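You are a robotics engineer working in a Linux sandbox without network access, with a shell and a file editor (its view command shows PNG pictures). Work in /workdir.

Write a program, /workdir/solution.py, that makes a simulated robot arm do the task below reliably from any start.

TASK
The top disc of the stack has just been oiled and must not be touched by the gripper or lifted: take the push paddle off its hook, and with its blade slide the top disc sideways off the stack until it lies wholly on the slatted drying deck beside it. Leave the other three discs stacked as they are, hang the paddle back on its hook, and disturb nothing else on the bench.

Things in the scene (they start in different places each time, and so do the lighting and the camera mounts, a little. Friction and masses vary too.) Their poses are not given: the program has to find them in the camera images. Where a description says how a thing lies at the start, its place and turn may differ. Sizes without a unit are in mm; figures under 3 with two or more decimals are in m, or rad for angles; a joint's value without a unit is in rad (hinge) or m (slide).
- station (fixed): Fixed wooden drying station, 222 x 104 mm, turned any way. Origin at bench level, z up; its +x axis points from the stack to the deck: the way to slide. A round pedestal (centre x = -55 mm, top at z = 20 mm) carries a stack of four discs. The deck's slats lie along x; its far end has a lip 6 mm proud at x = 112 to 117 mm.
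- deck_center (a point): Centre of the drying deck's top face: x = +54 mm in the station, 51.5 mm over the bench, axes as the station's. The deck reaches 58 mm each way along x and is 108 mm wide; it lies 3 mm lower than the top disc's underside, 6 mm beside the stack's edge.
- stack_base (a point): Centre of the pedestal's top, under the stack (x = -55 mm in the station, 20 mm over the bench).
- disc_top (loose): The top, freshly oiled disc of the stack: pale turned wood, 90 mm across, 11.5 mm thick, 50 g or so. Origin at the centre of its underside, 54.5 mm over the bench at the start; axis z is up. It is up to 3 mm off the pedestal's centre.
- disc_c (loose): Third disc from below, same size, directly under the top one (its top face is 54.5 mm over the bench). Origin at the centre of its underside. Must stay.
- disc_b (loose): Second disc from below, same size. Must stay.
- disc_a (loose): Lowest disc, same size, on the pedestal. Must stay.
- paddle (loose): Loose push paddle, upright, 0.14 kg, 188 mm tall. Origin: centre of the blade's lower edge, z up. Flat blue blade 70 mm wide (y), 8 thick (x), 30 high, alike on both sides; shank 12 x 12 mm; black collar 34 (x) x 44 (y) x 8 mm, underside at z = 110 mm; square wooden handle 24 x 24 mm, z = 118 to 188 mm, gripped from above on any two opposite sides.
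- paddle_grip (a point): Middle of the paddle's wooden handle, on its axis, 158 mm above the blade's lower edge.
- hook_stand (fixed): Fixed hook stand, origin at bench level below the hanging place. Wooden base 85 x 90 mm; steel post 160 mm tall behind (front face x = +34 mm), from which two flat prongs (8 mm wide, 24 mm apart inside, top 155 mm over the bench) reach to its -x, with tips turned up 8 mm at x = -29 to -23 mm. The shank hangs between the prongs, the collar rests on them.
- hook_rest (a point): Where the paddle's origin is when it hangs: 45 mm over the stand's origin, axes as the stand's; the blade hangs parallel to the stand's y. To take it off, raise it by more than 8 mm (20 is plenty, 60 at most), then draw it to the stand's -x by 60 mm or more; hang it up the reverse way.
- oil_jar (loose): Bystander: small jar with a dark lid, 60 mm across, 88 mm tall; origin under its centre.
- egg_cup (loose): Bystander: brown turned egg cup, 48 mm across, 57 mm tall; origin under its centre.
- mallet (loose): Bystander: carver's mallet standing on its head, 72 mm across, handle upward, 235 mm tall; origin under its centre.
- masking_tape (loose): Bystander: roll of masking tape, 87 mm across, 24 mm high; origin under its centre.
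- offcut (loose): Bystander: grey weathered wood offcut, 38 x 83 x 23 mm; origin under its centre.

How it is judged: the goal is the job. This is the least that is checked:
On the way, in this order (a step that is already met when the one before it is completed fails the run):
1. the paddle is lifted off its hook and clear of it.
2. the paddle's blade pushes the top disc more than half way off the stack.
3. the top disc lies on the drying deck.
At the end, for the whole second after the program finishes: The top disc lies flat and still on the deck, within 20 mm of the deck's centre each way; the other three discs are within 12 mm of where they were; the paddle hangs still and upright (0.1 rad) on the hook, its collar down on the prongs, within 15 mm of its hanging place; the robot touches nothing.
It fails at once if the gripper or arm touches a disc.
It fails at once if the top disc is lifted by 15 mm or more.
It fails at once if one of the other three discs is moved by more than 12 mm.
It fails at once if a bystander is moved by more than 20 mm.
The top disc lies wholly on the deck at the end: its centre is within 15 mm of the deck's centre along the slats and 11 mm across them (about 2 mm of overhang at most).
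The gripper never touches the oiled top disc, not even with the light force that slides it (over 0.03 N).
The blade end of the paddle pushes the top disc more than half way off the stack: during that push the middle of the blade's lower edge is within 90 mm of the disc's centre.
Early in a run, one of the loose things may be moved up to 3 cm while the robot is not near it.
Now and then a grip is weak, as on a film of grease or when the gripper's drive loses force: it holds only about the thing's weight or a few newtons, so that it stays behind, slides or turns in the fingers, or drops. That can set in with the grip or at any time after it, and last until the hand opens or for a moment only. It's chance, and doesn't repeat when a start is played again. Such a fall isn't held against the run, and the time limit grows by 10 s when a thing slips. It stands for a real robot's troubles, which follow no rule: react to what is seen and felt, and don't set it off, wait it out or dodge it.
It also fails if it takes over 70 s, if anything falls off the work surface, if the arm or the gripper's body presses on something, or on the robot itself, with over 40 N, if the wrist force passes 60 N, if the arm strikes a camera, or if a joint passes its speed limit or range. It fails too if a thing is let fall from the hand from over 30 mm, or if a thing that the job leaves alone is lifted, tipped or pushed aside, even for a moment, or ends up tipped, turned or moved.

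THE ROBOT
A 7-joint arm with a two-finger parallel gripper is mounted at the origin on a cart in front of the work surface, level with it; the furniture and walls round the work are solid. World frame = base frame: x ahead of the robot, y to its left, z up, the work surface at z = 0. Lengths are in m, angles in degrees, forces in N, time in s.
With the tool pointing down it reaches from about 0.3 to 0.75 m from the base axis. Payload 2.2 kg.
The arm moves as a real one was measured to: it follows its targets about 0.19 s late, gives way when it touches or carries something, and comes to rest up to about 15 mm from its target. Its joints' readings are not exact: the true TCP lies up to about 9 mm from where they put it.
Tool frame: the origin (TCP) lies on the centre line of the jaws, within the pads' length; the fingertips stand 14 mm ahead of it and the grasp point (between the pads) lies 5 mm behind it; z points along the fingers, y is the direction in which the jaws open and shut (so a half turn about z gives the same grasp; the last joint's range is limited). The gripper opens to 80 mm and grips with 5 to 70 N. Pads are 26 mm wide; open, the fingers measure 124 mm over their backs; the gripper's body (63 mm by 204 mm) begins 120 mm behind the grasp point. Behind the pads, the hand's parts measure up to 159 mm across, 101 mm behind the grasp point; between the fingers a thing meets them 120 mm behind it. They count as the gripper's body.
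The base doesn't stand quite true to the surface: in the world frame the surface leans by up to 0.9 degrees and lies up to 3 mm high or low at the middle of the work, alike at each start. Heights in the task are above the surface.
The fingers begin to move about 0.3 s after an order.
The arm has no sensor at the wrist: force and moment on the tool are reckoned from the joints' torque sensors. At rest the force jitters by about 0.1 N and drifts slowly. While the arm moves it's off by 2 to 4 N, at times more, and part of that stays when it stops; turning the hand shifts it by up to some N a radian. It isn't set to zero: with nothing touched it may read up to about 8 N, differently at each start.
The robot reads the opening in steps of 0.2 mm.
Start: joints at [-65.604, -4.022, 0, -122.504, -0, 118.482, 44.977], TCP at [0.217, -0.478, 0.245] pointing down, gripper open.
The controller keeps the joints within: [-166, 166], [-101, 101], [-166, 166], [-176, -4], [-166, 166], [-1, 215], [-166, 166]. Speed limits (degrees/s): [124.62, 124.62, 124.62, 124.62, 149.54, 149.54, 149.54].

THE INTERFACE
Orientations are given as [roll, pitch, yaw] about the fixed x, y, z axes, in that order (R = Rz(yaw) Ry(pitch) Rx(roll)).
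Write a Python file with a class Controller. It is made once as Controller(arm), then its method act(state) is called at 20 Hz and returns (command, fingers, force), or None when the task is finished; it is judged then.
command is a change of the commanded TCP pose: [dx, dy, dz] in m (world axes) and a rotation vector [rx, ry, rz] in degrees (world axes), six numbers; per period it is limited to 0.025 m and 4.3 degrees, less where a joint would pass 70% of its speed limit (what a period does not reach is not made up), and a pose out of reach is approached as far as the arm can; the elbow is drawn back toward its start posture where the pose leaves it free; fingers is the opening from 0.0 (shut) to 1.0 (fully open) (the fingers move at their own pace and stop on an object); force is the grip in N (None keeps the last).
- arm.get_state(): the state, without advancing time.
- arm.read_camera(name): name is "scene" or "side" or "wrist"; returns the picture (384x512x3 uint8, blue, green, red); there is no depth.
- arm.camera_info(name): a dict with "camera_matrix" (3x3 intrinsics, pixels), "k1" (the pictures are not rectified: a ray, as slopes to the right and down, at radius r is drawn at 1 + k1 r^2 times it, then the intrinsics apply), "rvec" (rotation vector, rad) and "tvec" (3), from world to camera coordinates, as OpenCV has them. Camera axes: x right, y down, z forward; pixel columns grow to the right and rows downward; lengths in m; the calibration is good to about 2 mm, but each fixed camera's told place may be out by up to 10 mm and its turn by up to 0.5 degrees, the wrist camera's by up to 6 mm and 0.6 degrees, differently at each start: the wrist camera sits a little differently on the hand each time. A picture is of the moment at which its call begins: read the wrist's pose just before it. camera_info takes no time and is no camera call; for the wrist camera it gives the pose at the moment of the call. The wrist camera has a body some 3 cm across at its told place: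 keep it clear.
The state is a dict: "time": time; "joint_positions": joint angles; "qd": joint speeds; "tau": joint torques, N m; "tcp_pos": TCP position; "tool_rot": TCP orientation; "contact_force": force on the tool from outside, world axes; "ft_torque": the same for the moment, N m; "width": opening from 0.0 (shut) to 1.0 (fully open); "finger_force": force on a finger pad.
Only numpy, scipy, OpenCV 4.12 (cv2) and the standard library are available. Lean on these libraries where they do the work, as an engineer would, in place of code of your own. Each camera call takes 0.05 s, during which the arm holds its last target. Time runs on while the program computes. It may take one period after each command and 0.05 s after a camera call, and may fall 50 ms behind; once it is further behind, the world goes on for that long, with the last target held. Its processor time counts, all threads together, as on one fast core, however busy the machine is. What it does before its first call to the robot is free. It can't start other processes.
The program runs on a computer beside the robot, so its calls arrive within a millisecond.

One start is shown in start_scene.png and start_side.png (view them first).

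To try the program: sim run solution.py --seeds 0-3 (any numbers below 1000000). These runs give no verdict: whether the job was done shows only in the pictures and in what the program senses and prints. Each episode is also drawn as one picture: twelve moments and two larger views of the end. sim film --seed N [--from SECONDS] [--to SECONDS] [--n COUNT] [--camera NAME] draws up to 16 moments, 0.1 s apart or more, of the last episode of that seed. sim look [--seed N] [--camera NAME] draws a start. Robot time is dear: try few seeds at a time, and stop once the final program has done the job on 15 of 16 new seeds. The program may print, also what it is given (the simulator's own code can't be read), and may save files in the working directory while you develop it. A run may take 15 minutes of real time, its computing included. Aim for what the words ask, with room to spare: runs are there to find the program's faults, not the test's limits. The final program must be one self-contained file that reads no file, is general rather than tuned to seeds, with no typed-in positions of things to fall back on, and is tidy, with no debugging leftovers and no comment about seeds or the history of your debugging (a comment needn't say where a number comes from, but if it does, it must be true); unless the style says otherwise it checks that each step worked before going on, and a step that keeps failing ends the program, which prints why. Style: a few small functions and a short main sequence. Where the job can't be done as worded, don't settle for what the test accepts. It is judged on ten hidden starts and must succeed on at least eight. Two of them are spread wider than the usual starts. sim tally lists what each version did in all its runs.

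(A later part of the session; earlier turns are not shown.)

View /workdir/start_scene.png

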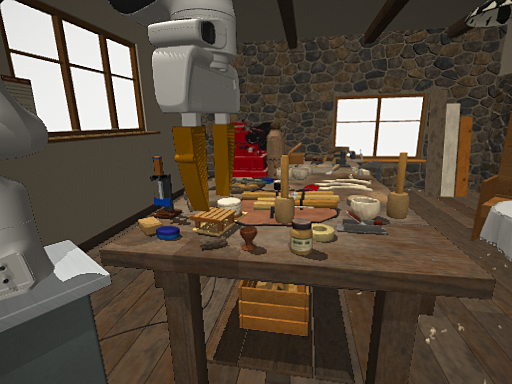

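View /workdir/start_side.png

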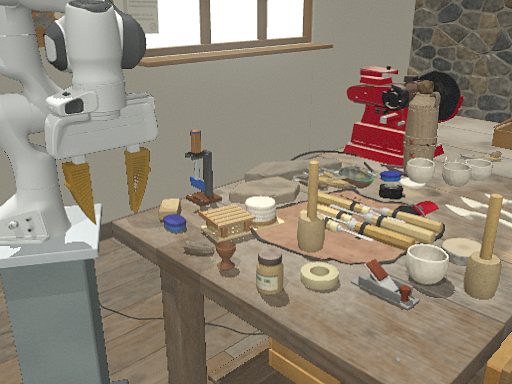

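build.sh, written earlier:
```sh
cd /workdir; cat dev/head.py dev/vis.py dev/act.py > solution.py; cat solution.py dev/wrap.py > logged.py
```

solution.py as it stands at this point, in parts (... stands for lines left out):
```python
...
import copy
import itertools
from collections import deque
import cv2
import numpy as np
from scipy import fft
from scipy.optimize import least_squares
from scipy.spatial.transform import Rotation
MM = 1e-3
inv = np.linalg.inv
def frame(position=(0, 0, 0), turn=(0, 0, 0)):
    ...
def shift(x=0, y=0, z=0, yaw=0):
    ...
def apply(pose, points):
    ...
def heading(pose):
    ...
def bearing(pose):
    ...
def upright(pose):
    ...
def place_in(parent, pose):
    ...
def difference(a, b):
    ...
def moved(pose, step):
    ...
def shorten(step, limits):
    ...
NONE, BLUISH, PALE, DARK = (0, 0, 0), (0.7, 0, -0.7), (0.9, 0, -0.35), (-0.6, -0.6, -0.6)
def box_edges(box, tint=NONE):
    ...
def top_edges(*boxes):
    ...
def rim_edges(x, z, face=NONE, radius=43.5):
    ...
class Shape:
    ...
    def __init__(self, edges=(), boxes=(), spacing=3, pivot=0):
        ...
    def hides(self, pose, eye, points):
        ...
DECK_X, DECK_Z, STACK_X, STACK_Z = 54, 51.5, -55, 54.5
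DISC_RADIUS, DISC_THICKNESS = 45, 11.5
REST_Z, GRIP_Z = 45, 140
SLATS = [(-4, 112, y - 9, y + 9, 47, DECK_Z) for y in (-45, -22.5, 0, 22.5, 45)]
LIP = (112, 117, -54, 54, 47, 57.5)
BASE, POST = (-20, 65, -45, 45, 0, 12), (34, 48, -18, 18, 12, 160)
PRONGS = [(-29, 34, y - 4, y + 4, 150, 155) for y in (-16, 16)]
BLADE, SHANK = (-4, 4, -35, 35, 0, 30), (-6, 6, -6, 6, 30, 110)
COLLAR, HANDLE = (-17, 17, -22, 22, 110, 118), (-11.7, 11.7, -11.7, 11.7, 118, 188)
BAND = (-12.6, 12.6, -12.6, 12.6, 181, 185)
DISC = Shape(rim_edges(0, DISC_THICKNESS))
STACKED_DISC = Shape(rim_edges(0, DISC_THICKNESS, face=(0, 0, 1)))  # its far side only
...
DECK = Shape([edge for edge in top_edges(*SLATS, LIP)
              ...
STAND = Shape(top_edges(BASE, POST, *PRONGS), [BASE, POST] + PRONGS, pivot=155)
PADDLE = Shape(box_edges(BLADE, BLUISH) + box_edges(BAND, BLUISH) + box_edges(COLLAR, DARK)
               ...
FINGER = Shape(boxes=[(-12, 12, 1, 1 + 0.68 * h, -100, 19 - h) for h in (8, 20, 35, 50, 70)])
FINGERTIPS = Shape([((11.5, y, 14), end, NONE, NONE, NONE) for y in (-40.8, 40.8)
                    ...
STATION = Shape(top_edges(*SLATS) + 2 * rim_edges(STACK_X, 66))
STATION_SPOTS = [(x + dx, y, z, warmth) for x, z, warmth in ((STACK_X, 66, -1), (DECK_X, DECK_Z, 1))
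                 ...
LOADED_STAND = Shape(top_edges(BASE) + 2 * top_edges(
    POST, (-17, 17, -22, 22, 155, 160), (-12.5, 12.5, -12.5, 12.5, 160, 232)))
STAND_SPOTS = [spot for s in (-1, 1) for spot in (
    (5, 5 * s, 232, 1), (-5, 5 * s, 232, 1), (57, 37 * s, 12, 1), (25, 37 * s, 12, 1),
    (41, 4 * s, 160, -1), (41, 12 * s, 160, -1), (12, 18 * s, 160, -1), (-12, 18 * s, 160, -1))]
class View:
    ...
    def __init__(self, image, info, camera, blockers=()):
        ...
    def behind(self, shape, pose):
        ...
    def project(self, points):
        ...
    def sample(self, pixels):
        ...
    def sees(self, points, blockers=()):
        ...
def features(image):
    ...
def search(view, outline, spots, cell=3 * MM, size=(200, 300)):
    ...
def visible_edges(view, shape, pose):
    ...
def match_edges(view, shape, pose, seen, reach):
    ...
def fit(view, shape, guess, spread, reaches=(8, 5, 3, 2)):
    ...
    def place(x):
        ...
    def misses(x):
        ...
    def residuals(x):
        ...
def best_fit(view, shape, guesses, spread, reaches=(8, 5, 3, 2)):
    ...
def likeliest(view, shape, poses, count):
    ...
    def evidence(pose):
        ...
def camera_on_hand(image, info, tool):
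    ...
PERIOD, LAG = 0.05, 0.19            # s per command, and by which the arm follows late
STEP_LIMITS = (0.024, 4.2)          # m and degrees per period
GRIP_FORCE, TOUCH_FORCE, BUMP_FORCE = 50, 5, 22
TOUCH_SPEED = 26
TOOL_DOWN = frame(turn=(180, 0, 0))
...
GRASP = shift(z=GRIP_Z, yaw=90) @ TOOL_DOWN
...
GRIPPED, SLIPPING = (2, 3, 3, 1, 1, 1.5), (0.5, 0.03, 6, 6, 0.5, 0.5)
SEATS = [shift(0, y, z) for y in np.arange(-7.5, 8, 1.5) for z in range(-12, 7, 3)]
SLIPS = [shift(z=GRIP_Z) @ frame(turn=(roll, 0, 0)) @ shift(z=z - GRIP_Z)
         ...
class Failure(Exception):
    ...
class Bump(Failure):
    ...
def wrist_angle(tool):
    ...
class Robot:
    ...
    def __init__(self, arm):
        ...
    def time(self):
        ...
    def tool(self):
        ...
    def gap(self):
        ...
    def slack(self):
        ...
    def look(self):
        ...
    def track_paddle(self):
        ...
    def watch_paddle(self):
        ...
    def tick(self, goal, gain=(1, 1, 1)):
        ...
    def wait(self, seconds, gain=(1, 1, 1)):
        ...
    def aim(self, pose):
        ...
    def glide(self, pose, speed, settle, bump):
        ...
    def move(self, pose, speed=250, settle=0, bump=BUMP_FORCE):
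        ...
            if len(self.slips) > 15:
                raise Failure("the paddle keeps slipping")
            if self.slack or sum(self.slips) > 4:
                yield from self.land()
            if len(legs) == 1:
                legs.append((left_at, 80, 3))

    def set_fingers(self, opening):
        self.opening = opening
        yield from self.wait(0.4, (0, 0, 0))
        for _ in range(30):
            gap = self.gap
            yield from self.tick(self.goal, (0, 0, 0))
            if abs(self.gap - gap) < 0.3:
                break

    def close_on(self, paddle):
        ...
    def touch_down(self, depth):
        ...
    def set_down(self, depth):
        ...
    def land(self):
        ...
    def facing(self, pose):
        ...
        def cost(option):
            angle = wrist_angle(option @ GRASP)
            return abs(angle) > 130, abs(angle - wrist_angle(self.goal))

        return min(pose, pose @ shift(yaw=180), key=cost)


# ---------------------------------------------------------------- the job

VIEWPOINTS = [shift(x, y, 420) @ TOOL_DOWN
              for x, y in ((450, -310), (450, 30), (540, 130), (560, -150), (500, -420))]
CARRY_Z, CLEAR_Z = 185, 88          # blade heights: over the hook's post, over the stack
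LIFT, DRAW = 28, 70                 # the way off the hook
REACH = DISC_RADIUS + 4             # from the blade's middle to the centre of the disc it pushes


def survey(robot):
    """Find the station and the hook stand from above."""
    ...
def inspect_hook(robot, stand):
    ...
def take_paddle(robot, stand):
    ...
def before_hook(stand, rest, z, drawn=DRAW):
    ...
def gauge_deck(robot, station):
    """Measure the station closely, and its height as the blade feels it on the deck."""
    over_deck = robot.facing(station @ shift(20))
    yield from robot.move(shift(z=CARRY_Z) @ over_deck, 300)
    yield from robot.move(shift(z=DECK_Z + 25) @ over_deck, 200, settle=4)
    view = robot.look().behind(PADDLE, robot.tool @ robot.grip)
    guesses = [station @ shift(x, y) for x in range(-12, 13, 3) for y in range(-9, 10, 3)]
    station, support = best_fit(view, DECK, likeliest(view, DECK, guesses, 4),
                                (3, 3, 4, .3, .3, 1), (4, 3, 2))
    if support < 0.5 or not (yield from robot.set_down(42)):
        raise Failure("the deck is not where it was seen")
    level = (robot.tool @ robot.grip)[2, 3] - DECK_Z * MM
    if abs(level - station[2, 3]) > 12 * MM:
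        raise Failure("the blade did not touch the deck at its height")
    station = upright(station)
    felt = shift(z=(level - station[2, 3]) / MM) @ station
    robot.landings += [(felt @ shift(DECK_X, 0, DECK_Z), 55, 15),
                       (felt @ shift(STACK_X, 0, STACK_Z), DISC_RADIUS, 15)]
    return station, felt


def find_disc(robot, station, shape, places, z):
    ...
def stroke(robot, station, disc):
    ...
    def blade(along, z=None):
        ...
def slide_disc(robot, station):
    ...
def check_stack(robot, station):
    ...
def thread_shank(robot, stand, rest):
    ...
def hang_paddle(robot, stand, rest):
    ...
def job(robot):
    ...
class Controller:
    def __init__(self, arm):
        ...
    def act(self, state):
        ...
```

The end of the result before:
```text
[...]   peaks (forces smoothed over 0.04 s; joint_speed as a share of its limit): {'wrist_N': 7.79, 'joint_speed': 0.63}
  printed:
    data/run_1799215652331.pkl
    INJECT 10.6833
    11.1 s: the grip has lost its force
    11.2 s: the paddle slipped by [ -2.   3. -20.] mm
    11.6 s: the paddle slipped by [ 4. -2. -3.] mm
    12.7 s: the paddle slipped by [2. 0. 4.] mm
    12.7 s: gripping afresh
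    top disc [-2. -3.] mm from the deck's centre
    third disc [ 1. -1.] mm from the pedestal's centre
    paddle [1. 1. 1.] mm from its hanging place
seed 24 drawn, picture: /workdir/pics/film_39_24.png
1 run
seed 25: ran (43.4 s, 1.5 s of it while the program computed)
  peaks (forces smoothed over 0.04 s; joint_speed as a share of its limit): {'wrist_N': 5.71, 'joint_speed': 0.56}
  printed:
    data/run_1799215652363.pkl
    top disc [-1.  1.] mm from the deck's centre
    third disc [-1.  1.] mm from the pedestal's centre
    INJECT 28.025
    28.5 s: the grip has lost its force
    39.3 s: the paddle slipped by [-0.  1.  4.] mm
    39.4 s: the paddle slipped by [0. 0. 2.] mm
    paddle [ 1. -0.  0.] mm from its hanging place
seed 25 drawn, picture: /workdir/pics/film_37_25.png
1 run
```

```bash
cd /workdir; python3 -c "
from dev.an import *
L=load('652444'); st=max([f for f in L['fits'] if f['name']=='DECK'],key=lambda f:f['sup'])['pose']
for k in L['ticks']:
  if k['st']['time']>22.5 and k['grip'] is not None and round(k['st']['time']*20)%3==0: print('%.2f'%k['st']['time'],place_in(st,tool(k['st'])@k['grip']),place_in(st,tool(k['st'])),k['st']['contact_force'],'%.1f'%k['st']['finger_force'],k['where'][2:4])
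"; sim film --seed 23 --from 23 --to 29 --n 8 --camera wrist
```

```text
22.65 [-115.8   -1.4   58.5] [-116.8   -0.2  197.4] [-4.7  4.1 -1.5] 50.0 ['stroke:669', 'move:468']
22.80 [-115.8    0.7   58.8] [-116.9    1.7  197.8] [-6.   4.  -1.7] 50.0 ['stroke:669', 'move:468']
22.95 [-115.8    2.4   59. ] [-116.9    3.2  197.9] [-5.4  4.8 -2.5] 50.0 ['stroke:669', 'move:468']
23.10 [-115.7    3.5   59. ] [-116.8    4.1  197.9] [-5.1  5.  -2.5] 50.0 ['stroke:670', 'move:468']
23.40 [-114.3    4.    58.9] [-115.6    4.6  197.8] [-4.8  5.5 -2.8] 50.0 ['stroke:670', 'move:468']
23.55 [-111.7    4.1   58.8] [-113.1    4.7  197.8] [-4.3  5.1 -2. ] 50.0 ['stroke:670', 'move:468']
23.70 [-109.     4.1   58.8] [-110.4    4.7  197.7] [-3.3  5.7 -1.3] 50.0 ['stroke:670', 'move:468']
23.85 [-106.5    2.8   53.5] [-107.1    4.3  197.6] [-3.   5.  -0.6] 0.1 ['stroke:670', 'move:468']
24.00 [-103.7    2.2   53.6] [-103.8    4.   197.8] [-2.9  3.7 -0.5] 1.2 ['stroke:670', 'move:468']
24.15 [-101.4    1.8   54.1] [-101.6    3.8  198.2] [-3.2  3.6 -1.4] 0.6 ['stroke:670', 'move:468']
24.30 [-101.3    1.9   55.3] [-101.4    4.   199.4] [-3.1  4.6 -1.9] 0.6 ['stroke:670', 'move:468']
24.45 [-102.2    2.4   53.3] [-101.4    4.3  200.4] [-3.3  4.2 -2.5] 0.6 ['stroke:670', 'move:468']
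24.60 [-102.2    2.5   53.7] [-101.4    4.4  200.8] [-3.2  3.9 -2.7] 0.6 ['stroke:670', 'move:468']
24.75 [-102.2    2.2   54.6] [-101.4    4.2  201.6] [-3.1  3.8 -2.3] 0.6 ['stroke:670', 'move:468']
24.90 [-102.4    2.5   53.1] [-101.3    3.8  203.9] [-3.4  4.  -1.3] 0.5 ['stroke:670', 'move:468']
25.05 [-102.4    2.8   53.1] [-101.4    3.4  206. ] [-3.3  4.  -1.3] 0.5 ['stroke:670', 'move:468']
25.20 [-102.3    2.7   53. ] [-101.7    2.6  207.9] [-2.9  3.1 -1. ] 0.2 ['stroke:670', 'move:468']
25.35 [-102.1    2.6   52.2] [-102.3    2.1  211. ] [-3.2  2.6 -0.2] 0.0 ['stroke:670', 'move:468']
25.50 [-101.9    2.4   50.8] [-102.6    1.7  213.8] [-3.7  3.9  0.5] 0.0 ['stroke:670', 'move:468']
25.65 [-101.5    2.3   49.4] [-102.4    1.2  216. ] [-3.5  3.5  0.2] 0.0 ['stroke:670', 'move:468']
25.80 [-100.9    1.    51.9] [-101.9    0.7  218.5] [-4.6  4.   1. ] 0.1 ['stroke:670', 'move:468']
25.95 [-101.3    2.7   49.9] [-101.5    0.   221.4] [-3.5  4.   0. ] 0.2 ['stroke:670', 'move:468']
picture: /workdir/pics/part_2_23.png
```

```bash
cd /workdir; python3 - <<'E'
from dev.ed import *
s=open('dev/act.py').read()
s=rep(s,"(felt @ shift(STACK_X, 0, STACK_Z), DISC_RADIUS, 15)]","(felt @ shift(STACK_X, 0, STACK_Z), REACH, 15),\n                       (felt @ shift(STACK_X - REACH - 16), 18, 70)]")
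s=rep(s,"185, 88          # blade heights: over the hook's post, over the stack","255, 88          # blade heights: over everything on the bench, over the stack")
s=rep(s,"over everything on the bench","over the mallet")
s=between(s,"        legs = [","    def set_fingers",'''        left_at = None
        for _ in range(15):
            leg = (pose, speed, settle) if left_at is None else (left_at, 80, 3)
            slipped_at = yield from self.glide(*leg, bump)
            if slipped_at is None and left_at is None:
                return
            if slipped_at is None or left_at is None:
                left_at = slipped_at
            if slipped_at is not None and (self.slack or sum(self.slips) > 4):
                yield from self.land()
        raise Failure("the paddle keeps slipping")

''')
open('dev/act.py','w').write(s)
E
sh dev/build.sh; cat solution.py; awk 'length>100' solution.py
```

```text
"""Slide the oiled top disc onto the drying deck with the paddle, then hang the paddle up.

Everything is found with the wrist camera, by fitting edge models to its pictures.  The
blade's height is taken by touching the deck.  The paddle is watched while it is held.
Poses are 4x4 matrices in metres; shapes, offsets and speeds are written in mm.
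"""
import copy
import itertools
from collections import deque

import cv2
import numpy as np
from scipy import fft
from scipy.optimize import least_squares
from scipy.spatial.transform import Rotation

MM = 1e-3
inv = np.linalg.inv


# ---------------------------------------------------------------- geometry

def frame(position=(0, 0, 0), turn=(0, 0, 0)):
    """4x4 pose from a position and a rotation vector in degrees."""
    pose = np.eye(4)
    pose[:3, :3] = Rotation.from_rotvec(turn, degrees=True).as_matrix()
    pose[:3, 3] = position
    return pose


def shift(x=0, y=0, z=0, yaw=0):
    """Pose from an offset in mm and a turn about z in degrees."""
    return frame(np.array([x, y, z]) * MM, (0, 0, yaw))


def apply(pose, points):
    return points @ pose[:3, :3].T + pose[:3, 3]


def heading(pose):
    return np.degrees(np.arctan2(pose[1, 0], pose[0, 0]))


def bearing(pose):
    return np.degrees(np.arctan2(pose[1, 3], pose[0, 3]))


def upright(pose):
    return frame(pose[:3, 3], (0, 0, heading(pose)))


def place_in(parent, pose):
    """Where a pose's origin lies in a parent frame, in mm."""
    return apply(inv(parent), pose[:3, 3]) / MM


def difference(a, b):
    """What takes pose b to pose a: offset (m) and rotation vector (degrees), outer axes."""
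    turn = Rotation.from_matrix(a[:3, :3] @ b[:3, :3].T).as_rotvec(degrees=True)
    return np.r_[a[:3, 3] - b[:3, 3], turn]


def moved(pose, step):
    """The inverse of difference()."""
    result = frame(pose[:3, 3] + step[:3], step[3:])
    result[:3, :3] = result[:3, :3] @ pose[:3, :3]
    return result


def shorten(step, limits):
    """Limit the length of a step's offset and of its turn."""
    return np.concatenate([part * min(1, limit / (np.linalg.norm(part) + 1e-12))
                           for part, limit in zip(np.split(step, 2), limits)])


# ---------------------------------------------------------------- shapes (mm)

# An edge is (start, end, normal, normal, tint).  With two face normals it is used only where
# it is an outline.  The tint weighs blue, green and red so that the inside comes out higher.
NONE, BLUISH, PALE, DARK = (0, 0, 0), (0.7, 0, -0.7), (0.9, 0, -0.35), (-0.6, -0.6, -0.6)


def box_edges(box, tint=NONE):
    centre, half = np.reshape(box, (3, 2)).mean(1), np.diff(box)[::2] / 2
    edges = []
    for axis, s, t in itertools.product(range(3), (-1, 1), (-1, 1)):
        along, u, v = np.roll(np.eye(3), -axis, axis=0) * [[1], [s], [t]]
        edges.append((centre + half * (u + v - along), centre + half * (u + v + along), u, v, tint))
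    return edges


def top_edges(*boxes):
    return [(a, b, NONE, NONE, NONE) for box in boxes for a, b, *_ in box_edges(box)
            if np.allclose([a[2], b[2]], box[5])]


def rim_edges(x, z, face=NONE, radius=43.5):
    """The edge of a disc's top face, inside its rounded side."""
    angles = np.linspace(0, 2 * np.pi, 61)
    ring, centre = np.c_[np.cos(angles), np.sin(angles), 0 * angles], np.array([x, 0, z])
    return [(centre + radius * a, centre + radius * b, a, face, PALE) for a, b in zip(ring, ring[1:])]


class Shape:
    """Points along a thing's edges, and the boxes (x0, x1, y0, y1, z0, z1) that hide them."""

    def __init__(self, edges=(), boxes=(), spacing=3, pivot=0):
        rows = []
        for a, b, *rest in np.array(edges, float):
            length = np.linalg.norm(b - a)
            points = np.linspace(a, b, 2 * max(1, int(length / spacing)) + 1)[1::2]
            rows += [(point * MM, (b - a) / length, *rest) for point in points]
        self.points, self.tangents, *self.faces, self.tints = np.reshape(rows, (-1, 5, 3)).swapaxes(0, 1)
        self.boxes = (np.reshape(boxes, (-1, 3, 2)) + [0.2, -0.2]) * MM
        self.pivot = shift(z=pivot)

    def hides(self, pose, eye, points):
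        """Which of the points lie behind this shape, seen from the eye."""
        eye, points = apply(inv(pose), eye), apply(inv(pose), points)
        cuts = (self.boxes - eye[:, None]) / ((points - eye)[:, None, :, None] + 1e-12)
        enter, leave = cuts.min(3).max(2), cuts.max(3).min(2)
        return ((enter < leave) & (enter < 1) & (leave > 0)).any(1)


DECK_X, DECK_Z, STACK_X, STACK_Z = 54, 51.5, -55, 54.5
DISC_RADIUS, DISC_THICKNESS = 45, 11.5
REST_Z, GRIP_Z = 45, 140

SLATS = [(-4, 112, y - 9, y + 9, 47, DECK_Z) for y in (-45, -22.5, 0, 22.5, 45)]
LIP = (112, 117, -54, 54, 47, 57.5)
BASE, POST = (-20, 65, -45, 45, 0, 12), (34, 48, -18, 18, 12, 160)
PRONGS = [(-29, 34, y - 4, y + 4, 150, 155) for y in (-16, 16)]
BLADE, SHANK = (-4, 4, -35, 35, 0, 30), (-6, 6, -6, 6, 30, 110)
COLLAR, HANDLE = (-17, 17, -22, 22, 110, 118), (-11.7, 11.7, -11.7, 11.7, 118, 188)
BAND = (-12.6, 12.6, -12.6, 12.6, 181, 185)

DISC = Shape(rim_edges(0, DISC_THICKNESS))
STACKED_DISC = Shape(rim_edges(0, DISC_THICKNESS, face=(0, 0, 1)))  # its far side only
# The few edges across the slats fix the deck's place along them, so they count threefold.
DECK = Shape([edge for edge in top_edges(*SLATS, LIP)
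              for _ in range(3 if edge[0][0] == edge[1][0] else 1)], SLATS + [LIP], spacing=6)
STAND = Shape(top_edges(BASE, POST, *PRONGS), [BASE, POST] + PRONGS, pivot=155)
PADDLE = Shape(box_edges(BLADE, BLUISH) + box_edges(BAND, BLUISH) + box_edges(COLLAR, DARK)
               + [edge for edge in box_edges(HANDLE) if edge[0][2] == edge[1][2]],
               [BLADE, SHANK, COLLAR, HANDLE, BAND], spacing=2, pivot=GRIP_Z)
FINGER = Shape(boxes=[(-12, 12, 1, 1 + 0.68 * h, -100, 19 - h) for h in (8, 20, 35, 50, 70)])
FINGERTIPS = Shape([((11.5, y, 14), end, NONE, NONE, NONE) for y in (-40.8, 40.8)
                    for end in ((-9, y, 14), (10.6, 1.4 * y, -10))], spacing=1)

# What the first search looks for, seen from high above: outlines and tinted spots.
STATION = Shape(top_edges(*SLATS) + 2 * rim_edges(STACK_X, 66))
STATION_SPOTS = [(x + dx, y, z, warmth) for x, z, warmth in ((STACK_X, 66, -1), (DECK_X, DECK_Z, 1))
                 for dx in (-30, 0, 30) for y in (-22, 0, 22)]
LOADED_STAND = Shape(top_edges(BASE) + 2 * top_edges(
    POST, (-17, 17, -22, 22, 155, 160), (-12.5, 12.5, -12.5, 12.5, 160, 232)))
STAND_SPOTS = [spot for s in (-1, 1) for spot in (
    (5, 5 * s, 232, 1), (-5, 5 * s, 232, 1), (57, 37 * s, 12, 1), (25, 37 * s, 12, 1),
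    (41, 4 * s, 160, -1), (41, 12 * s, 160, -1), (12, 18 * s, 160, -1), (-12, 18 * s, 160, -1))]


# ---------------------------------------------------------------- vision

class View:
    """A picture, the camera's pose, and the (shape, pose) pairs that stand in the way."""

    def __init__(self, image, info, camera, blockers=()):
        self.image, self.camera, self.blockers = image.astype(np.float32), camera, list(blockers)
        self.matrix, self.k1 = np.array(info["camera_matrix"]), info["k1"]

    def behind(self, shape, pose):
        """The same view with one more thing in the way."""
        view = copy.copy(self)
        view.blockers = self.blockers + [(shape, pose)]
        return view

    def project(self, points):
        local = apply(inv(self.camera), points)
        slopes = local[..., :2] / local[..., 2:]
        slopes *= 1 + self.k1 * np.minimum((slopes ** 2).sum(-1, keepdims=True), 3)
        return slopes * self.matrix.diagonal()[:2] + self.matrix[:2, 2]

    def sample(self, pixels):
        return cv2.remap(self.image, pixels.astype(np.float32), None, cv2.INTER_LINEAR,
                         borderMode=cv2.BORDER_REPLICATE)

    def sees(self, points, blockers=()):
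        pixels = self.project(points)
        seen = ((pixels > 3) & (pixels < np.array(self.image.shape[1::-1]) - 4)).all(1)
        for shape, pose in [*self.blockers, *blockers]:
            seen &= ~shape.hides(pose, self.camera[:3, 3], points)
        return seen


def features(image):
    """Per pixel, and little changed by shade: the edge direction (doubled angle) and warmth."""
    level = np.log(image + 8)
    gx, gy = (cv2.Sobel(level, -1, *order, scale=1 / 8) for order in ((1, 0), (0, 1)))
    xx, yy, xy = (gx * gx).sum(2), (gy * gy).sum(2), (gx * gy).sum(2)
    energy = xx + yy + 0.02
    warmth = np.clip(3 * (level[..., 2] - level[..., 0] - 0.35), -1, 1)
    return cv2.GaussianBlur(np.dstack([(xx - yy) / energy, 2 * xy / energy, warmth]), (0, 0), 0.6)


def search(view, outline, spots, cell=3 * MM, size=(200, 300)):
    """Best pose of an upright thing on the bench in view, as (score, pose).

    The picture is rectified at each height of the outline and correlated with its edge
    directions and with its spots: (x, y, z, +1 if wood-coloured or -1 if neutral)."""
    origin = view.camera[:2, 3] - np.array(size) * cell / 2
    grid = origin + np.dstack(np.indices(size)) * cell
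    spots = np.array(spots, float)
    points = np.r_[outline.points, spots[:, :3] * MM]
    heights, level = np.unique(points[:, 2].round(4), return_inverse=True)
    fields = []
    for z in heights:
        pixels = view.project(np.dstack([grid, np.full(size, z)]))
        inside = ((pixels > 0) & (pixels < view.image.shape[1::-1])).all(2, keepdims=True)
        fields.append(features(view.sample(pixels)) * inside)
    spectra = fft.rfft2(np.moveaxis(fields, 3, 1))
    edges = len(outline.points)
    weights = np.zeros((len(points), 3), np.float32)
    weights[edges:, 2] = 0.3 * spots[:, 3] / len(spots)
    best = (-np.inf, None)
    for yaw in range(0, 360, 6):
        angle = 2 * (np.arctan2(outline.tangents[:, 1], outline.tangents[:, 0]) + np.radians(yaw))
        weights[:edges, :2] = np.c_[np.cos(angle), -np.sin(angle)] / edges
        i, j, _ = np.rint(-apply(shift(yaw=yaw), points) / cell).astype(int).T
        kernels = np.zeros((len(heights), 3, *size), np.float32)
        np.add.at(kernels, (level, slice(None), i, j), weights)
        score = fft.irfft2((spectra * fft.rfft2(kernels)).sum((0, 1)))
        if score.max() > best[0]:
            best = (score.max(), frame([*grid.reshape(-1, 2)[score.argmax()], 0], (0, 0, yaw)))
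    return best


def visible_edges(view, shape, pose):
    """Indices of the shape's edge points that should show in the picture."""
    sight = shape.points - apply(inv(pose), view.camera[:3, 3])
    first, second = ((face * sight).sum(1) for face in shape.faces)
    outline = np.flatnonzero(first * second <= 0)
    return outline[view.sees(apply(pose, shape.points[outline]), [(shape, pose)])]


def match_edges(view, shape, pose, seen, reach):
    """Look across each edge, up to reach pixels, for the picture's: (pixels, normals, strength)."""
    points, tints = shape.points[seen], shape.tints[seen]
    pixels = view.project(apply(pose, points))
    along, outward = (view.project(apply(pose, points + way[seen] * MM)) - pixels
                      for way in (shape.tangents, sum(shape.faces)))
    along /= np.linalg.norm(along, axis=1, keepdims=True) + 1e-9
    normals = along[:, ::-1] * [1, -1]
    normals[(normals * outward).sum(1) < 0] *= -1
    steps = np.arange(-reach - 1, reach + 1.1, 0.5)
    rays = pixels[:, None] + steps[:, None] * normals[:, None]
    profile = sum(view.sample(rays + k * along[:, None]) for k in (-1, 0, 1)) / 3
    fall = (profile[:, :-2] - profile[:, 2:]) / (profile.mean((1, 2), keepdims=True) + 15)
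    slope = np.where(tints.any(1)[:, None], np.maximum((fall * tints[:, None]).sum(2), 0),
                     np.linalg.norm(fall, axis=2))
    left, middle, right, steps = slope[:, :-2], slope[:, 1:-1], slope[:, 2:], steps[2:-2]
    offsets = steps + 0.25 * (right - left) / np.maximum(2 * middle - left - right, 1e-6)
    merit = np.sqrt(middle) * (middle >= np.maximum(left, right)) / (1 + (steps / reach) ** 2)
    pick = np.arange(len(points)), merit.argmax(1)
    found = pixels + np.clip(offsets[pick], -reach, reach)[:, None] * normals
    return found, normals, np.clip(middle[pick] / 0.15, 0, 1) * (merit[pick] > 0)


def fit(view, shape, guess, spread, reaches=(8, 5, 3, 2)):
    """Refine a pose on the picture's edges; spread is its uncertainty (3 x mm, 3 x degrees).

    Returns the pose and its support: the share of the visible edges that the picture bears out."""
    spread = np.array(spread) * [MM, MM, MM, 1, 1, 1]
    anchor, back = guess @ shape.pivot, inv(shape.pivot)

    def place(x):
        return anchor @ frame(x[:3] * spread[:3], x[3:] * spread[3:]) @ back

    def misses(x):
        return ((view.project(apply(place(x), shape.points[seen])) - found) * normals).sum(1)

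    def residuals(x):
        miss = misses(x)
        return np.r_[0.7 * strength * miss / (1 + (4 * miss / reach) ** 2) ** 0.35, x]

    x = np.zeros(6)
    for reach in reaches:
        seen = visible_edges(view, shape, place(x))
        if len(seen) < 10:
            return guess, 0.0
        found, normals, strength = match_edges(view, shape, place(x), seen, reach)
        x = least_squares(residuals, x, method="lm", max_nfev=30, ftol=1e-3).x
    return place(x), np.mean(strength * (abs(misses(x)) < 1))


def best_fit(view, shape, guesses, spread, reaches=(8, 5, 3, 2)):
    return max((fit(view, shape, guess, spread, reaches) for guess in guesses), key=lambda f: f[1])


def likeliest(view, shape, poses, count):
    """The few poses whose edges have the most to show for them in the picture."""
    def evidence(pose):
        seen = visible_edges(view, shape, pose)
        return match_edges(view, shape, pose, seen, 2)[2].mean() if len(seen) else 0

    return sorted(poses, key=evidence)[-count:]


def camera_on_hand(image, info, tool):
    """The wrist camera's pose in the tool frame, corrected on the open fingers' tips."""
    told = inv(tool) @ inv(frame(info["tvec"], np.degrees(info["rvec"])))
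    saturation = cv2.cvtColor(image, cv2.COLOR_BGR2HSV)[..., 1]
    view = View(cv2.merge([np.clip(saturation, 120, 190) - 120] * 3), info, told)
    error, support = fit(view, FINGERTIPS, np.eye(4), (5, 5, 5, .01, .01, .3), (18, 12, 5, 2))
    return inv(error) @ told if support > 0.7 else told


# ---------------------------------------------------------------- the arm

PERIOD, LAG = 0.05, 0.19            # s per command, and by which the arm follows late
STEP_LIMITS = (0.024, 4.2)          # m and degrees per period
GRIP_FORCE, TOUCH_FORCE, BUMP_FORCE = 50, 5, 22
TOUCH_SPEED = 26
TOOL_DOWN = frame(turn=(180, 0, 0))
# The tool in the paddle's frame: the jaws close along the push, so the pads bear its moment.
GRASP = shift(z=GRIP_Z, yaw=90) @ TOOL_DOWN
# How freely the paddle is fitted (mm, degrees): as first gripped, and as it slides and turns.
GRIPPED, SLIPPING = (2, 3, 3, 1, 1, 1.5), (0.5, 0.03, 6, 6, 0.5, 0.5)
SEATS = [shift(0, y, z) for y in np.arange(-7.5, 8, 1.5) for z in range(-12, 7, 3)]
SLIPS = [shift(z=GRIP_Z) @ frame(turn=(roll, 0, 0)) @ shift(z=z - GRIP_Z)
< truncated lines 329-447 >
...5 if settle else 0):
            clock, last = clock + min(self.time - last, 2 * PERIOD), self.time
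            share = min(1, clock / duration)
            waypoint = moved(start, step * (share - 0.7 * np.sin(2 * np.pi * share) / (2 * np.pi)))
            yield from self.tick(self.aim(waypoint))
            if np.linalg.norm(self.state["contact_force"] - force) > bump:
                raise Bump("the arm ran into something")
            if len(self.slips) > slips:
                return waypoint
            miss = np.linalg.norm(difference(self.goal, self.tool)[:3]) / MM
            if clock > duration + 0.3 and miss < settle:
                break
        return None

    def move(self, pose, speed=250, settle=0, bump=BUMP_FORCE):
        """Take the held paddle, or else the tool, to a pose, within settle mm if that is given.

        After a slip the paddle is gripped afresh if there is a place to set it down, and it is
        put back on its path before the move goes on."""
        left_at = None
        for _ in range(15):
            leg = (pose, speed, settle) if left_at is None else (left_at, 80, 3)
            slipped_at = yield from self.glide(*leg, bump)
            if slipped_at is None and left_at is None:
                return
            if slipped_at is None or left_at is None:
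                left_at = slipped_at
            if slipped_at is not None and (self.slack or sum(self.slips) > 4):
                yield from self.land()
        raise Failure("the paddle keeps slipping")

    def set_fingers(self, opening):
        self.opening = opening
        yield from self.wait(0.4, (0, 0, 0))
        for _ in range(30):
            gap = self.gap
            yield from self.tick(self.goal, (0, 0, 0))
            if abs(self.gap - gap) < 0.3:
                break

    def close_on(self, paddle):
        """Grip the paddle, which stands or hangs at a pose below or between the fingers."""
        paddle = self.facing(paddle)
        yield from self.move(paddle @ GRASP, 130, settle=2)
        yield from self.set_fingers(0)
        if abs(self.gap - 23) > 4:
            raise Failure("the fingers missed the handle")
        view = self.look()
        guesses = likeliest(view, PADDLE, [self.tool @ inv(GRASP) @ seat for seat in SEATS], 5)
        paddle, _ = best_fit(view, PADDLE, guesses, GRIPPED, (6, 4, 2))
        paddle, self.support = fit(view, PADDLE, paddle, GRIPPED, (4, 3, 2))
        if self.support < 0.6:
            raise Failure("the paddle is not seen between the fingers")
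        self.grip, self.slips = inv(self.tool) @ paddle, []

    def touch_down(self, depth):
        """Lower the paddle by up to depth mm; returns whether it came to rest on something.

        It has if the arm stalls against a force, or if the handle slides up in the fingers."""
        start, grip, heights, forces = self.goal, self.grip, [], []
        lowered, felt, pushed_up = 0, False, False
        while not (felt or pushed_up) and lowered < depth + 35:
            lowered += TOUCH_SPEED * PERIOD
            yield from self.tick(shift(z=-lowered) @ start, (1, 1, 0))
            heights.append(self.tool[2, 3] / MM)
            forces.append(self.state["contact_force"][2])
            if len(forces) > 8:
                stalled = heights[-4] - heights[-1] < 1
                felt = stalled and forces[-1] - np.median(forces[:9]) > TOUCH_FORCE
            pushed_up = place_in(grip, self.grip)[2] > 4
            if heights[0] - heights[-1] > depth:
                break
        self.goal = shift(z=place_in(upright(self.goal), self.tool)[2]) @ self.goal
        self.history.extend([(self.time, self.goal)] * self.history.maxlen)
        self.watch_paddle()
        return felt or place_in(grip, self.grip)[2] > 4

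    def set_down(self, depth):
        """Touch down and, if the grip has slipped, renew it while the fingers cage the handle."""
        rests = yield from self.touch_down(depth)
        if rests and self.slips:
            print(f"{self.time:.1f} s: gripping afresh")
            paddle, self.grip = upright(self.tool @ self.grip), None
            yield from self.set_fingers(0.5)
            yield from self.close_on(paddle)
        return rests

    def land(self):
        """Stop, and set the paddle down if it is just above one of the known supports."""
        for landing, radius, headroom in self.landings:
            x, y, z = place_in(landing, self.tool @ self.grip)
            if np.hypot(x, y) < radius and z < headroom:
                yield from self.wait(2 * LAG)
                yield from self.set_down(max(0, place_in(landing, self.tool @ self.grip)[2]) + 14)
                return

    def facing(self, pose):
        """Of a paddle pose and its half turn, the nearer one that the last joint can reach."""
        def cost(option):
            angle = wrist_angle(option @ GRASP)
            return abs(angle) > 130, abs(angle - wrist_angle(self.goal))

        return min(pose, pose @ shift(yaw=180), key=cost)


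# ---------------------------------------------------------------- the job

VIEWPOINTS = [shift(x, y, 420) @ TOOL_DOWN
              for x, y in ((450, -310), (450, 30), (540, 130), (560, -150), (500, -420))]
CARRY_Z, CLEAR_Z = 255, 88          # blade heights: over the mallet, over the stack
LIFT, DRAW = 28, 70                 # the way off the hook
REACH = DISC_RADIUS + 4             # from the blade's middle to the centre of the disc it pushes


def survey(robot):
    """Find the station and the hook stand from above."""
    things = ((STATION, STATION_SPOTS), (LOADED_STAND, STAND_SPOTS))
    scores, poses = [0, 0], [None, None]
    yield from robot.move(shift(60, 30, 110) @ robot.goal, 400)
    for count, viewpoint in enumerate(VIEWPOINTS, 1):
        yield from robot.move(viewpoint, 400)
        yield from robot.wait(0.3)
        view = robot.look()
        for i, (outline, spots) in enumerate(things):
            score, guess = search(view, outline, spots)
            if score > scores[i]:
                scores[i], poses[i] = score, fit(view, outline, guess, (5, 5, 4, .3, .3, 3), (5, 3, 2))[0]
        if count >= 2 and scores[0] > 0.6 and scores[1] > 0.5:
            break
    if min(scores) < 0.38:
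        raise Failure("the station or the hook stand is not to be seen")
    return [upright(pose) for pose in poses]


def inspect_hook(robot, stand):
    """Open the hand, go above the hook, and measure the stand and the paddle hanging on it."""
    rest = stand @ shift(z=REST_Z)
    robot.grip = None
    if robot.opening < 1:
        yield from robot.set_fingers(1)
    yield from robot.move(robot.facing(shift(z=85) @ rest) @ GRASP, 300, settle=5)
    view = robot.look()
    stand, support = best_fit(view.behind(PADDLE, rest), STAND,
                              [stand @ shift(y=y) for y in (0, -7, 7)],
                              (5, 5, 4, .5, .5, 3), (12, 8, 5, 3, 2))
    if support < 0.5:
        raise Failure("the hook stand is not where it was seen")
    paddle, support = best_fit(view.behind(STAND, stand), PADDLE,
                               [stand @ shift(x, 0, REST_Z) for x in (0, 12)],
                               (6, 4, 2, 1, 1, 3), (12, 8, 5, 3, 2))
    if support < 0.55:
        raise Failure("the paddle is not on its hook")
    return stand, paddle


def take_paddle(robot, stand):
    """Lift the paddle off its hook.  Returns the stand and the paddle's hanging pose."""
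    for attempts_left in (2, 1, 0):
        try:
            stand, paddle = yield from inspect_hook(robot, stand)
            robot.landings = [(stand @ shift(z=REST_Z), 15, 40)]
            yield from robot.close_on(paddle)
            rest = robot.facing(stand @ shift(z=REST_Z))
            yield from robot.move(shift(z=LIFT) @ rest, 80, settle=4)
            yield from robot.move(before_hook(stand, rest, REST_Z + LIFT), 80)
            yield from robot.move(before_hook(stand, rest, CARRY_Z))
            return stand, rest
        except Failure as failure:
            if not attempts_left or robot.grip is not None:
                raise
            print(f"{robot.time:.1f} s: {failure}; trying again")


def before_hook(stand, rest, z, drawn=DRAW):
    """The hanging pose drawn away from the post, at a blade height."""
    return stand @ shift(-drawn, 0, z - REST_Z) @ inv(stand) @ rest


def gauge_deck(robot, station):
    """Measure the station closely, and its height as the blade feels it on the deck."""
    over_deck = robot.facing(station @ shift(20))
    yield from robot.move(shift(z=CARRY_Z) @ over_deck, 300)
    yield from robot.move(shift(z=DECK_Z + 25) @ over_deck, 200, settle=4)
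    view = robot.look().behind(PADDLE, robot.tool @ robot.grip)
    guesses = [station @ shift(x, y) for x in range(-12, 13, 3) for y in range(-9, 10, 3)]
    station, support = best_fit(view, DECK, likeliest(view, DECK, guesses, 4),
                                (3, 3, 4, .3, .3, 1), (4, 3, 2))
    if support < 0.5 or not (yield from robot.set_down(42)):
        raise Failure("the deck is not where it was seen")
    level = (robot.tool @ robot.grip)[2, 3] - DECK_Z * MM
    if abs(level - station[2, 3]) > 12 * MM:
        raise Failure("the blade did not touch the deck at its height")
    station = upright(station)
    felt = shift(z=(level - station[2, 3]) / MM) @ station
    robot.landings += [(felt @ shift(DECK_X, 0, DECK_Z), 55, 15),
                       (felt @ shift(STACK_X, 0, STACK_Z), REACH, 15),
                       (felt @ shift(STACK_X - REACH - 16), 18, 70)]
    return station, felt


def find_disc(robot, station, shape, places, z):
    """The centre (mm in the station) of a disc with its underside at z, near one of some x."""
    view = robot.look().behind(PADDLE, robot.tool @ robot.grip)
    disc, support = best_fit(view, shape, [station @ shift(x, 0, z) for x in places],
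                             (5, 5, 1, .1, .1, .1), (9, 6, 3, 2))
    return place_in(station, disc)[:2] if support > 0.45 else None


def stroke(robot, station, disc):
    """Push the disc straight from where it lies to the deck's centre."""
    way = [DECK_X, 0] - disc
    line = station @ shift(*disc, yaw=np.clip(np.degrees(np.arctan2(way[1], way[0])), -90, 90))
    side = inv(line) @ robot.facing(line)
    start, end = -REACH - 14, np.linalg.norm(way) - REACH

    def blade(along, z=None):
        # The edge must clear the third disc yet meet the top one, which drops onto the deck.
        if z is None:
            z = STACK_Z + np.interp(place_in(station, line @ shift(along))[0], (-100, 0), (5.5, 3.3))
        return line @ shift(along, 0, z) @ side

    yield from robot.move(blade(start, CLEAR_Z), 200, settle=6)
    yield from robot.move(blade(start), 80, settle=1.2)
    yield from robot.move(blade(end), 45, settle=2)
    yield from robot.move(blade(end - 6, 64), 60)
    yield from robot.move(blade(end - 8, CLEAR_Z + 10), 150, settle=8)


def slide_disc(robot, station):
    """Push until the top disc is seen near the deck's centre."""
    station, felt = yield from gauge_deck(robot, station)
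    yield from robot.move(shift(z=CLEAR_Z - DECK_Z) @ upright(robot.tool @ robot.grip))
    disc = np.array([STACK_X, 0])
    for _ in range(3):
        yield from stroke(robot, felt, disc)
        seen = find_disc(robot, station, DISC, range(DECK_X, STACK_X + 20, -12), DECK_Z)
        if seen is None:
            print(f"{robot.time:.1f} s: the top disc is not on the deck")
            continue
        disc = seen
        print(f"top disc {np.round(disc - [DECK_X, 0])} mm from the deck's centre")
        if disc[0] > DECK_X - 9 and abs(disc[1]) < 8:
            return station
    raise Failure("the top disc does not go onto the deck")


def check_stack(robot, station):
    disc = find_disc(robot, station, STACKED_DISC, [STACK_X], STACK_Z - DISC_THICKNESS)
    if disc is None:
        print("the rest of the stack could not be checked")
    else:
        print(f"third disc {np.round(disc - [STACK_X, 0])} mm from the pedestal's centre")


def thread_shank(robot, stand, rest):
    """Bring the shank slowly in between the prongs, backing out if it catches on a tip."""
    for _ in range(3):
        yield from robot.move(before_hook(stand, rest, REST_Z + LIFT), 200, settle=4)
        try:
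            yield from robot.move(before_hook(stand, rest, REST_Z + LIFT, 44), 60, settle=1.5)
            yield from robot.move(shift(z=LIFT) @ rest, 45, settle=4, bump=9)
            return
        except Bump:
            print(f"{robot.time:.1f} s: the shank caught on the hook")
    raise Failure("the shank does not go between the prongs")


def hang_paddle(robot, stand, rest):
    """Carry the paddle back, lower it onto the prongs, and see that it hangs in its place."""
    here = upright(robot.tool @ robot.grip)
    yield from robot.move(shift(z=CARRY_Z - place_in(stand, here)[2]) @ here)
    yield from robot.move(before_hook(stand, rest, CARRY_Z), 300)
    yield from thread_shank(robot, stand, rest)
    for attempts_left in (1, 0):
        yield from robot.move(shift(z=14) @ rest, 60, settle=2.5)
        if not (yield from robot.touch_down(30)):
            raise Failure("the collar did not meet the prongs")
        stand, paddle = yield from inspect_hook(robot, stand)
        offset = place_in(stand @ shift(z=REST_Z), paddle)
        print(f"paddle {np.round(offset)} mm from its hanging place")
        if np.linalg.norm(offset) < 11 and paddle[2, 2] > np.cos(0.07):
            return
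        if attempts_left:
            yield from robot.close_on(paddle)
    raise Failure("the paddle does not hang in its place")


def job(robot):
    station, stand = yield from survey(robot)
    stand, rest = yield from take_paddle(robot, stand)
    try:
        station = yield from slide_disc(robot, station)
        check_stack(robot, station)
    except Failure as failure:
        if robot.grip is None:
            raise
        print(f"Giving up on the disc: {failure}")
    yield from hang_paddle(robot, stand, rest)


class Controller:
    def __init__(self, arm):
        self.robot = Robot(arm)
        self.steps = None

    def act(self, state):
        try:
            if self.steps is None:
                self.robot.state, self.steps = state, job(self.robot)
                return next(self.steps)
            return self.steps.send(state)
        except Failure as failure:
            print(f"Stopped: {failure}")
        except StopIteration:
            pass
        return None
    return [(centre + radius * a, centre + radius * b, a, face, PALE) for a, b in zip(ring, ring[1:])]
        self.points, self.tangents, *self.faces, self.tints = np.reshape(rows, (-1, 5, 3)).swapaxes(0, 1)
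                scores[i], poses[i] = score, fit(view, outline, guess, (5, 5, 4, .3, .3, 3), (5, 3, 2))[0]
            z = STACK_Z + np.interp(place_in(station, line @ shift(along))[0], (-100, 0), (5.5, 3.3))
```

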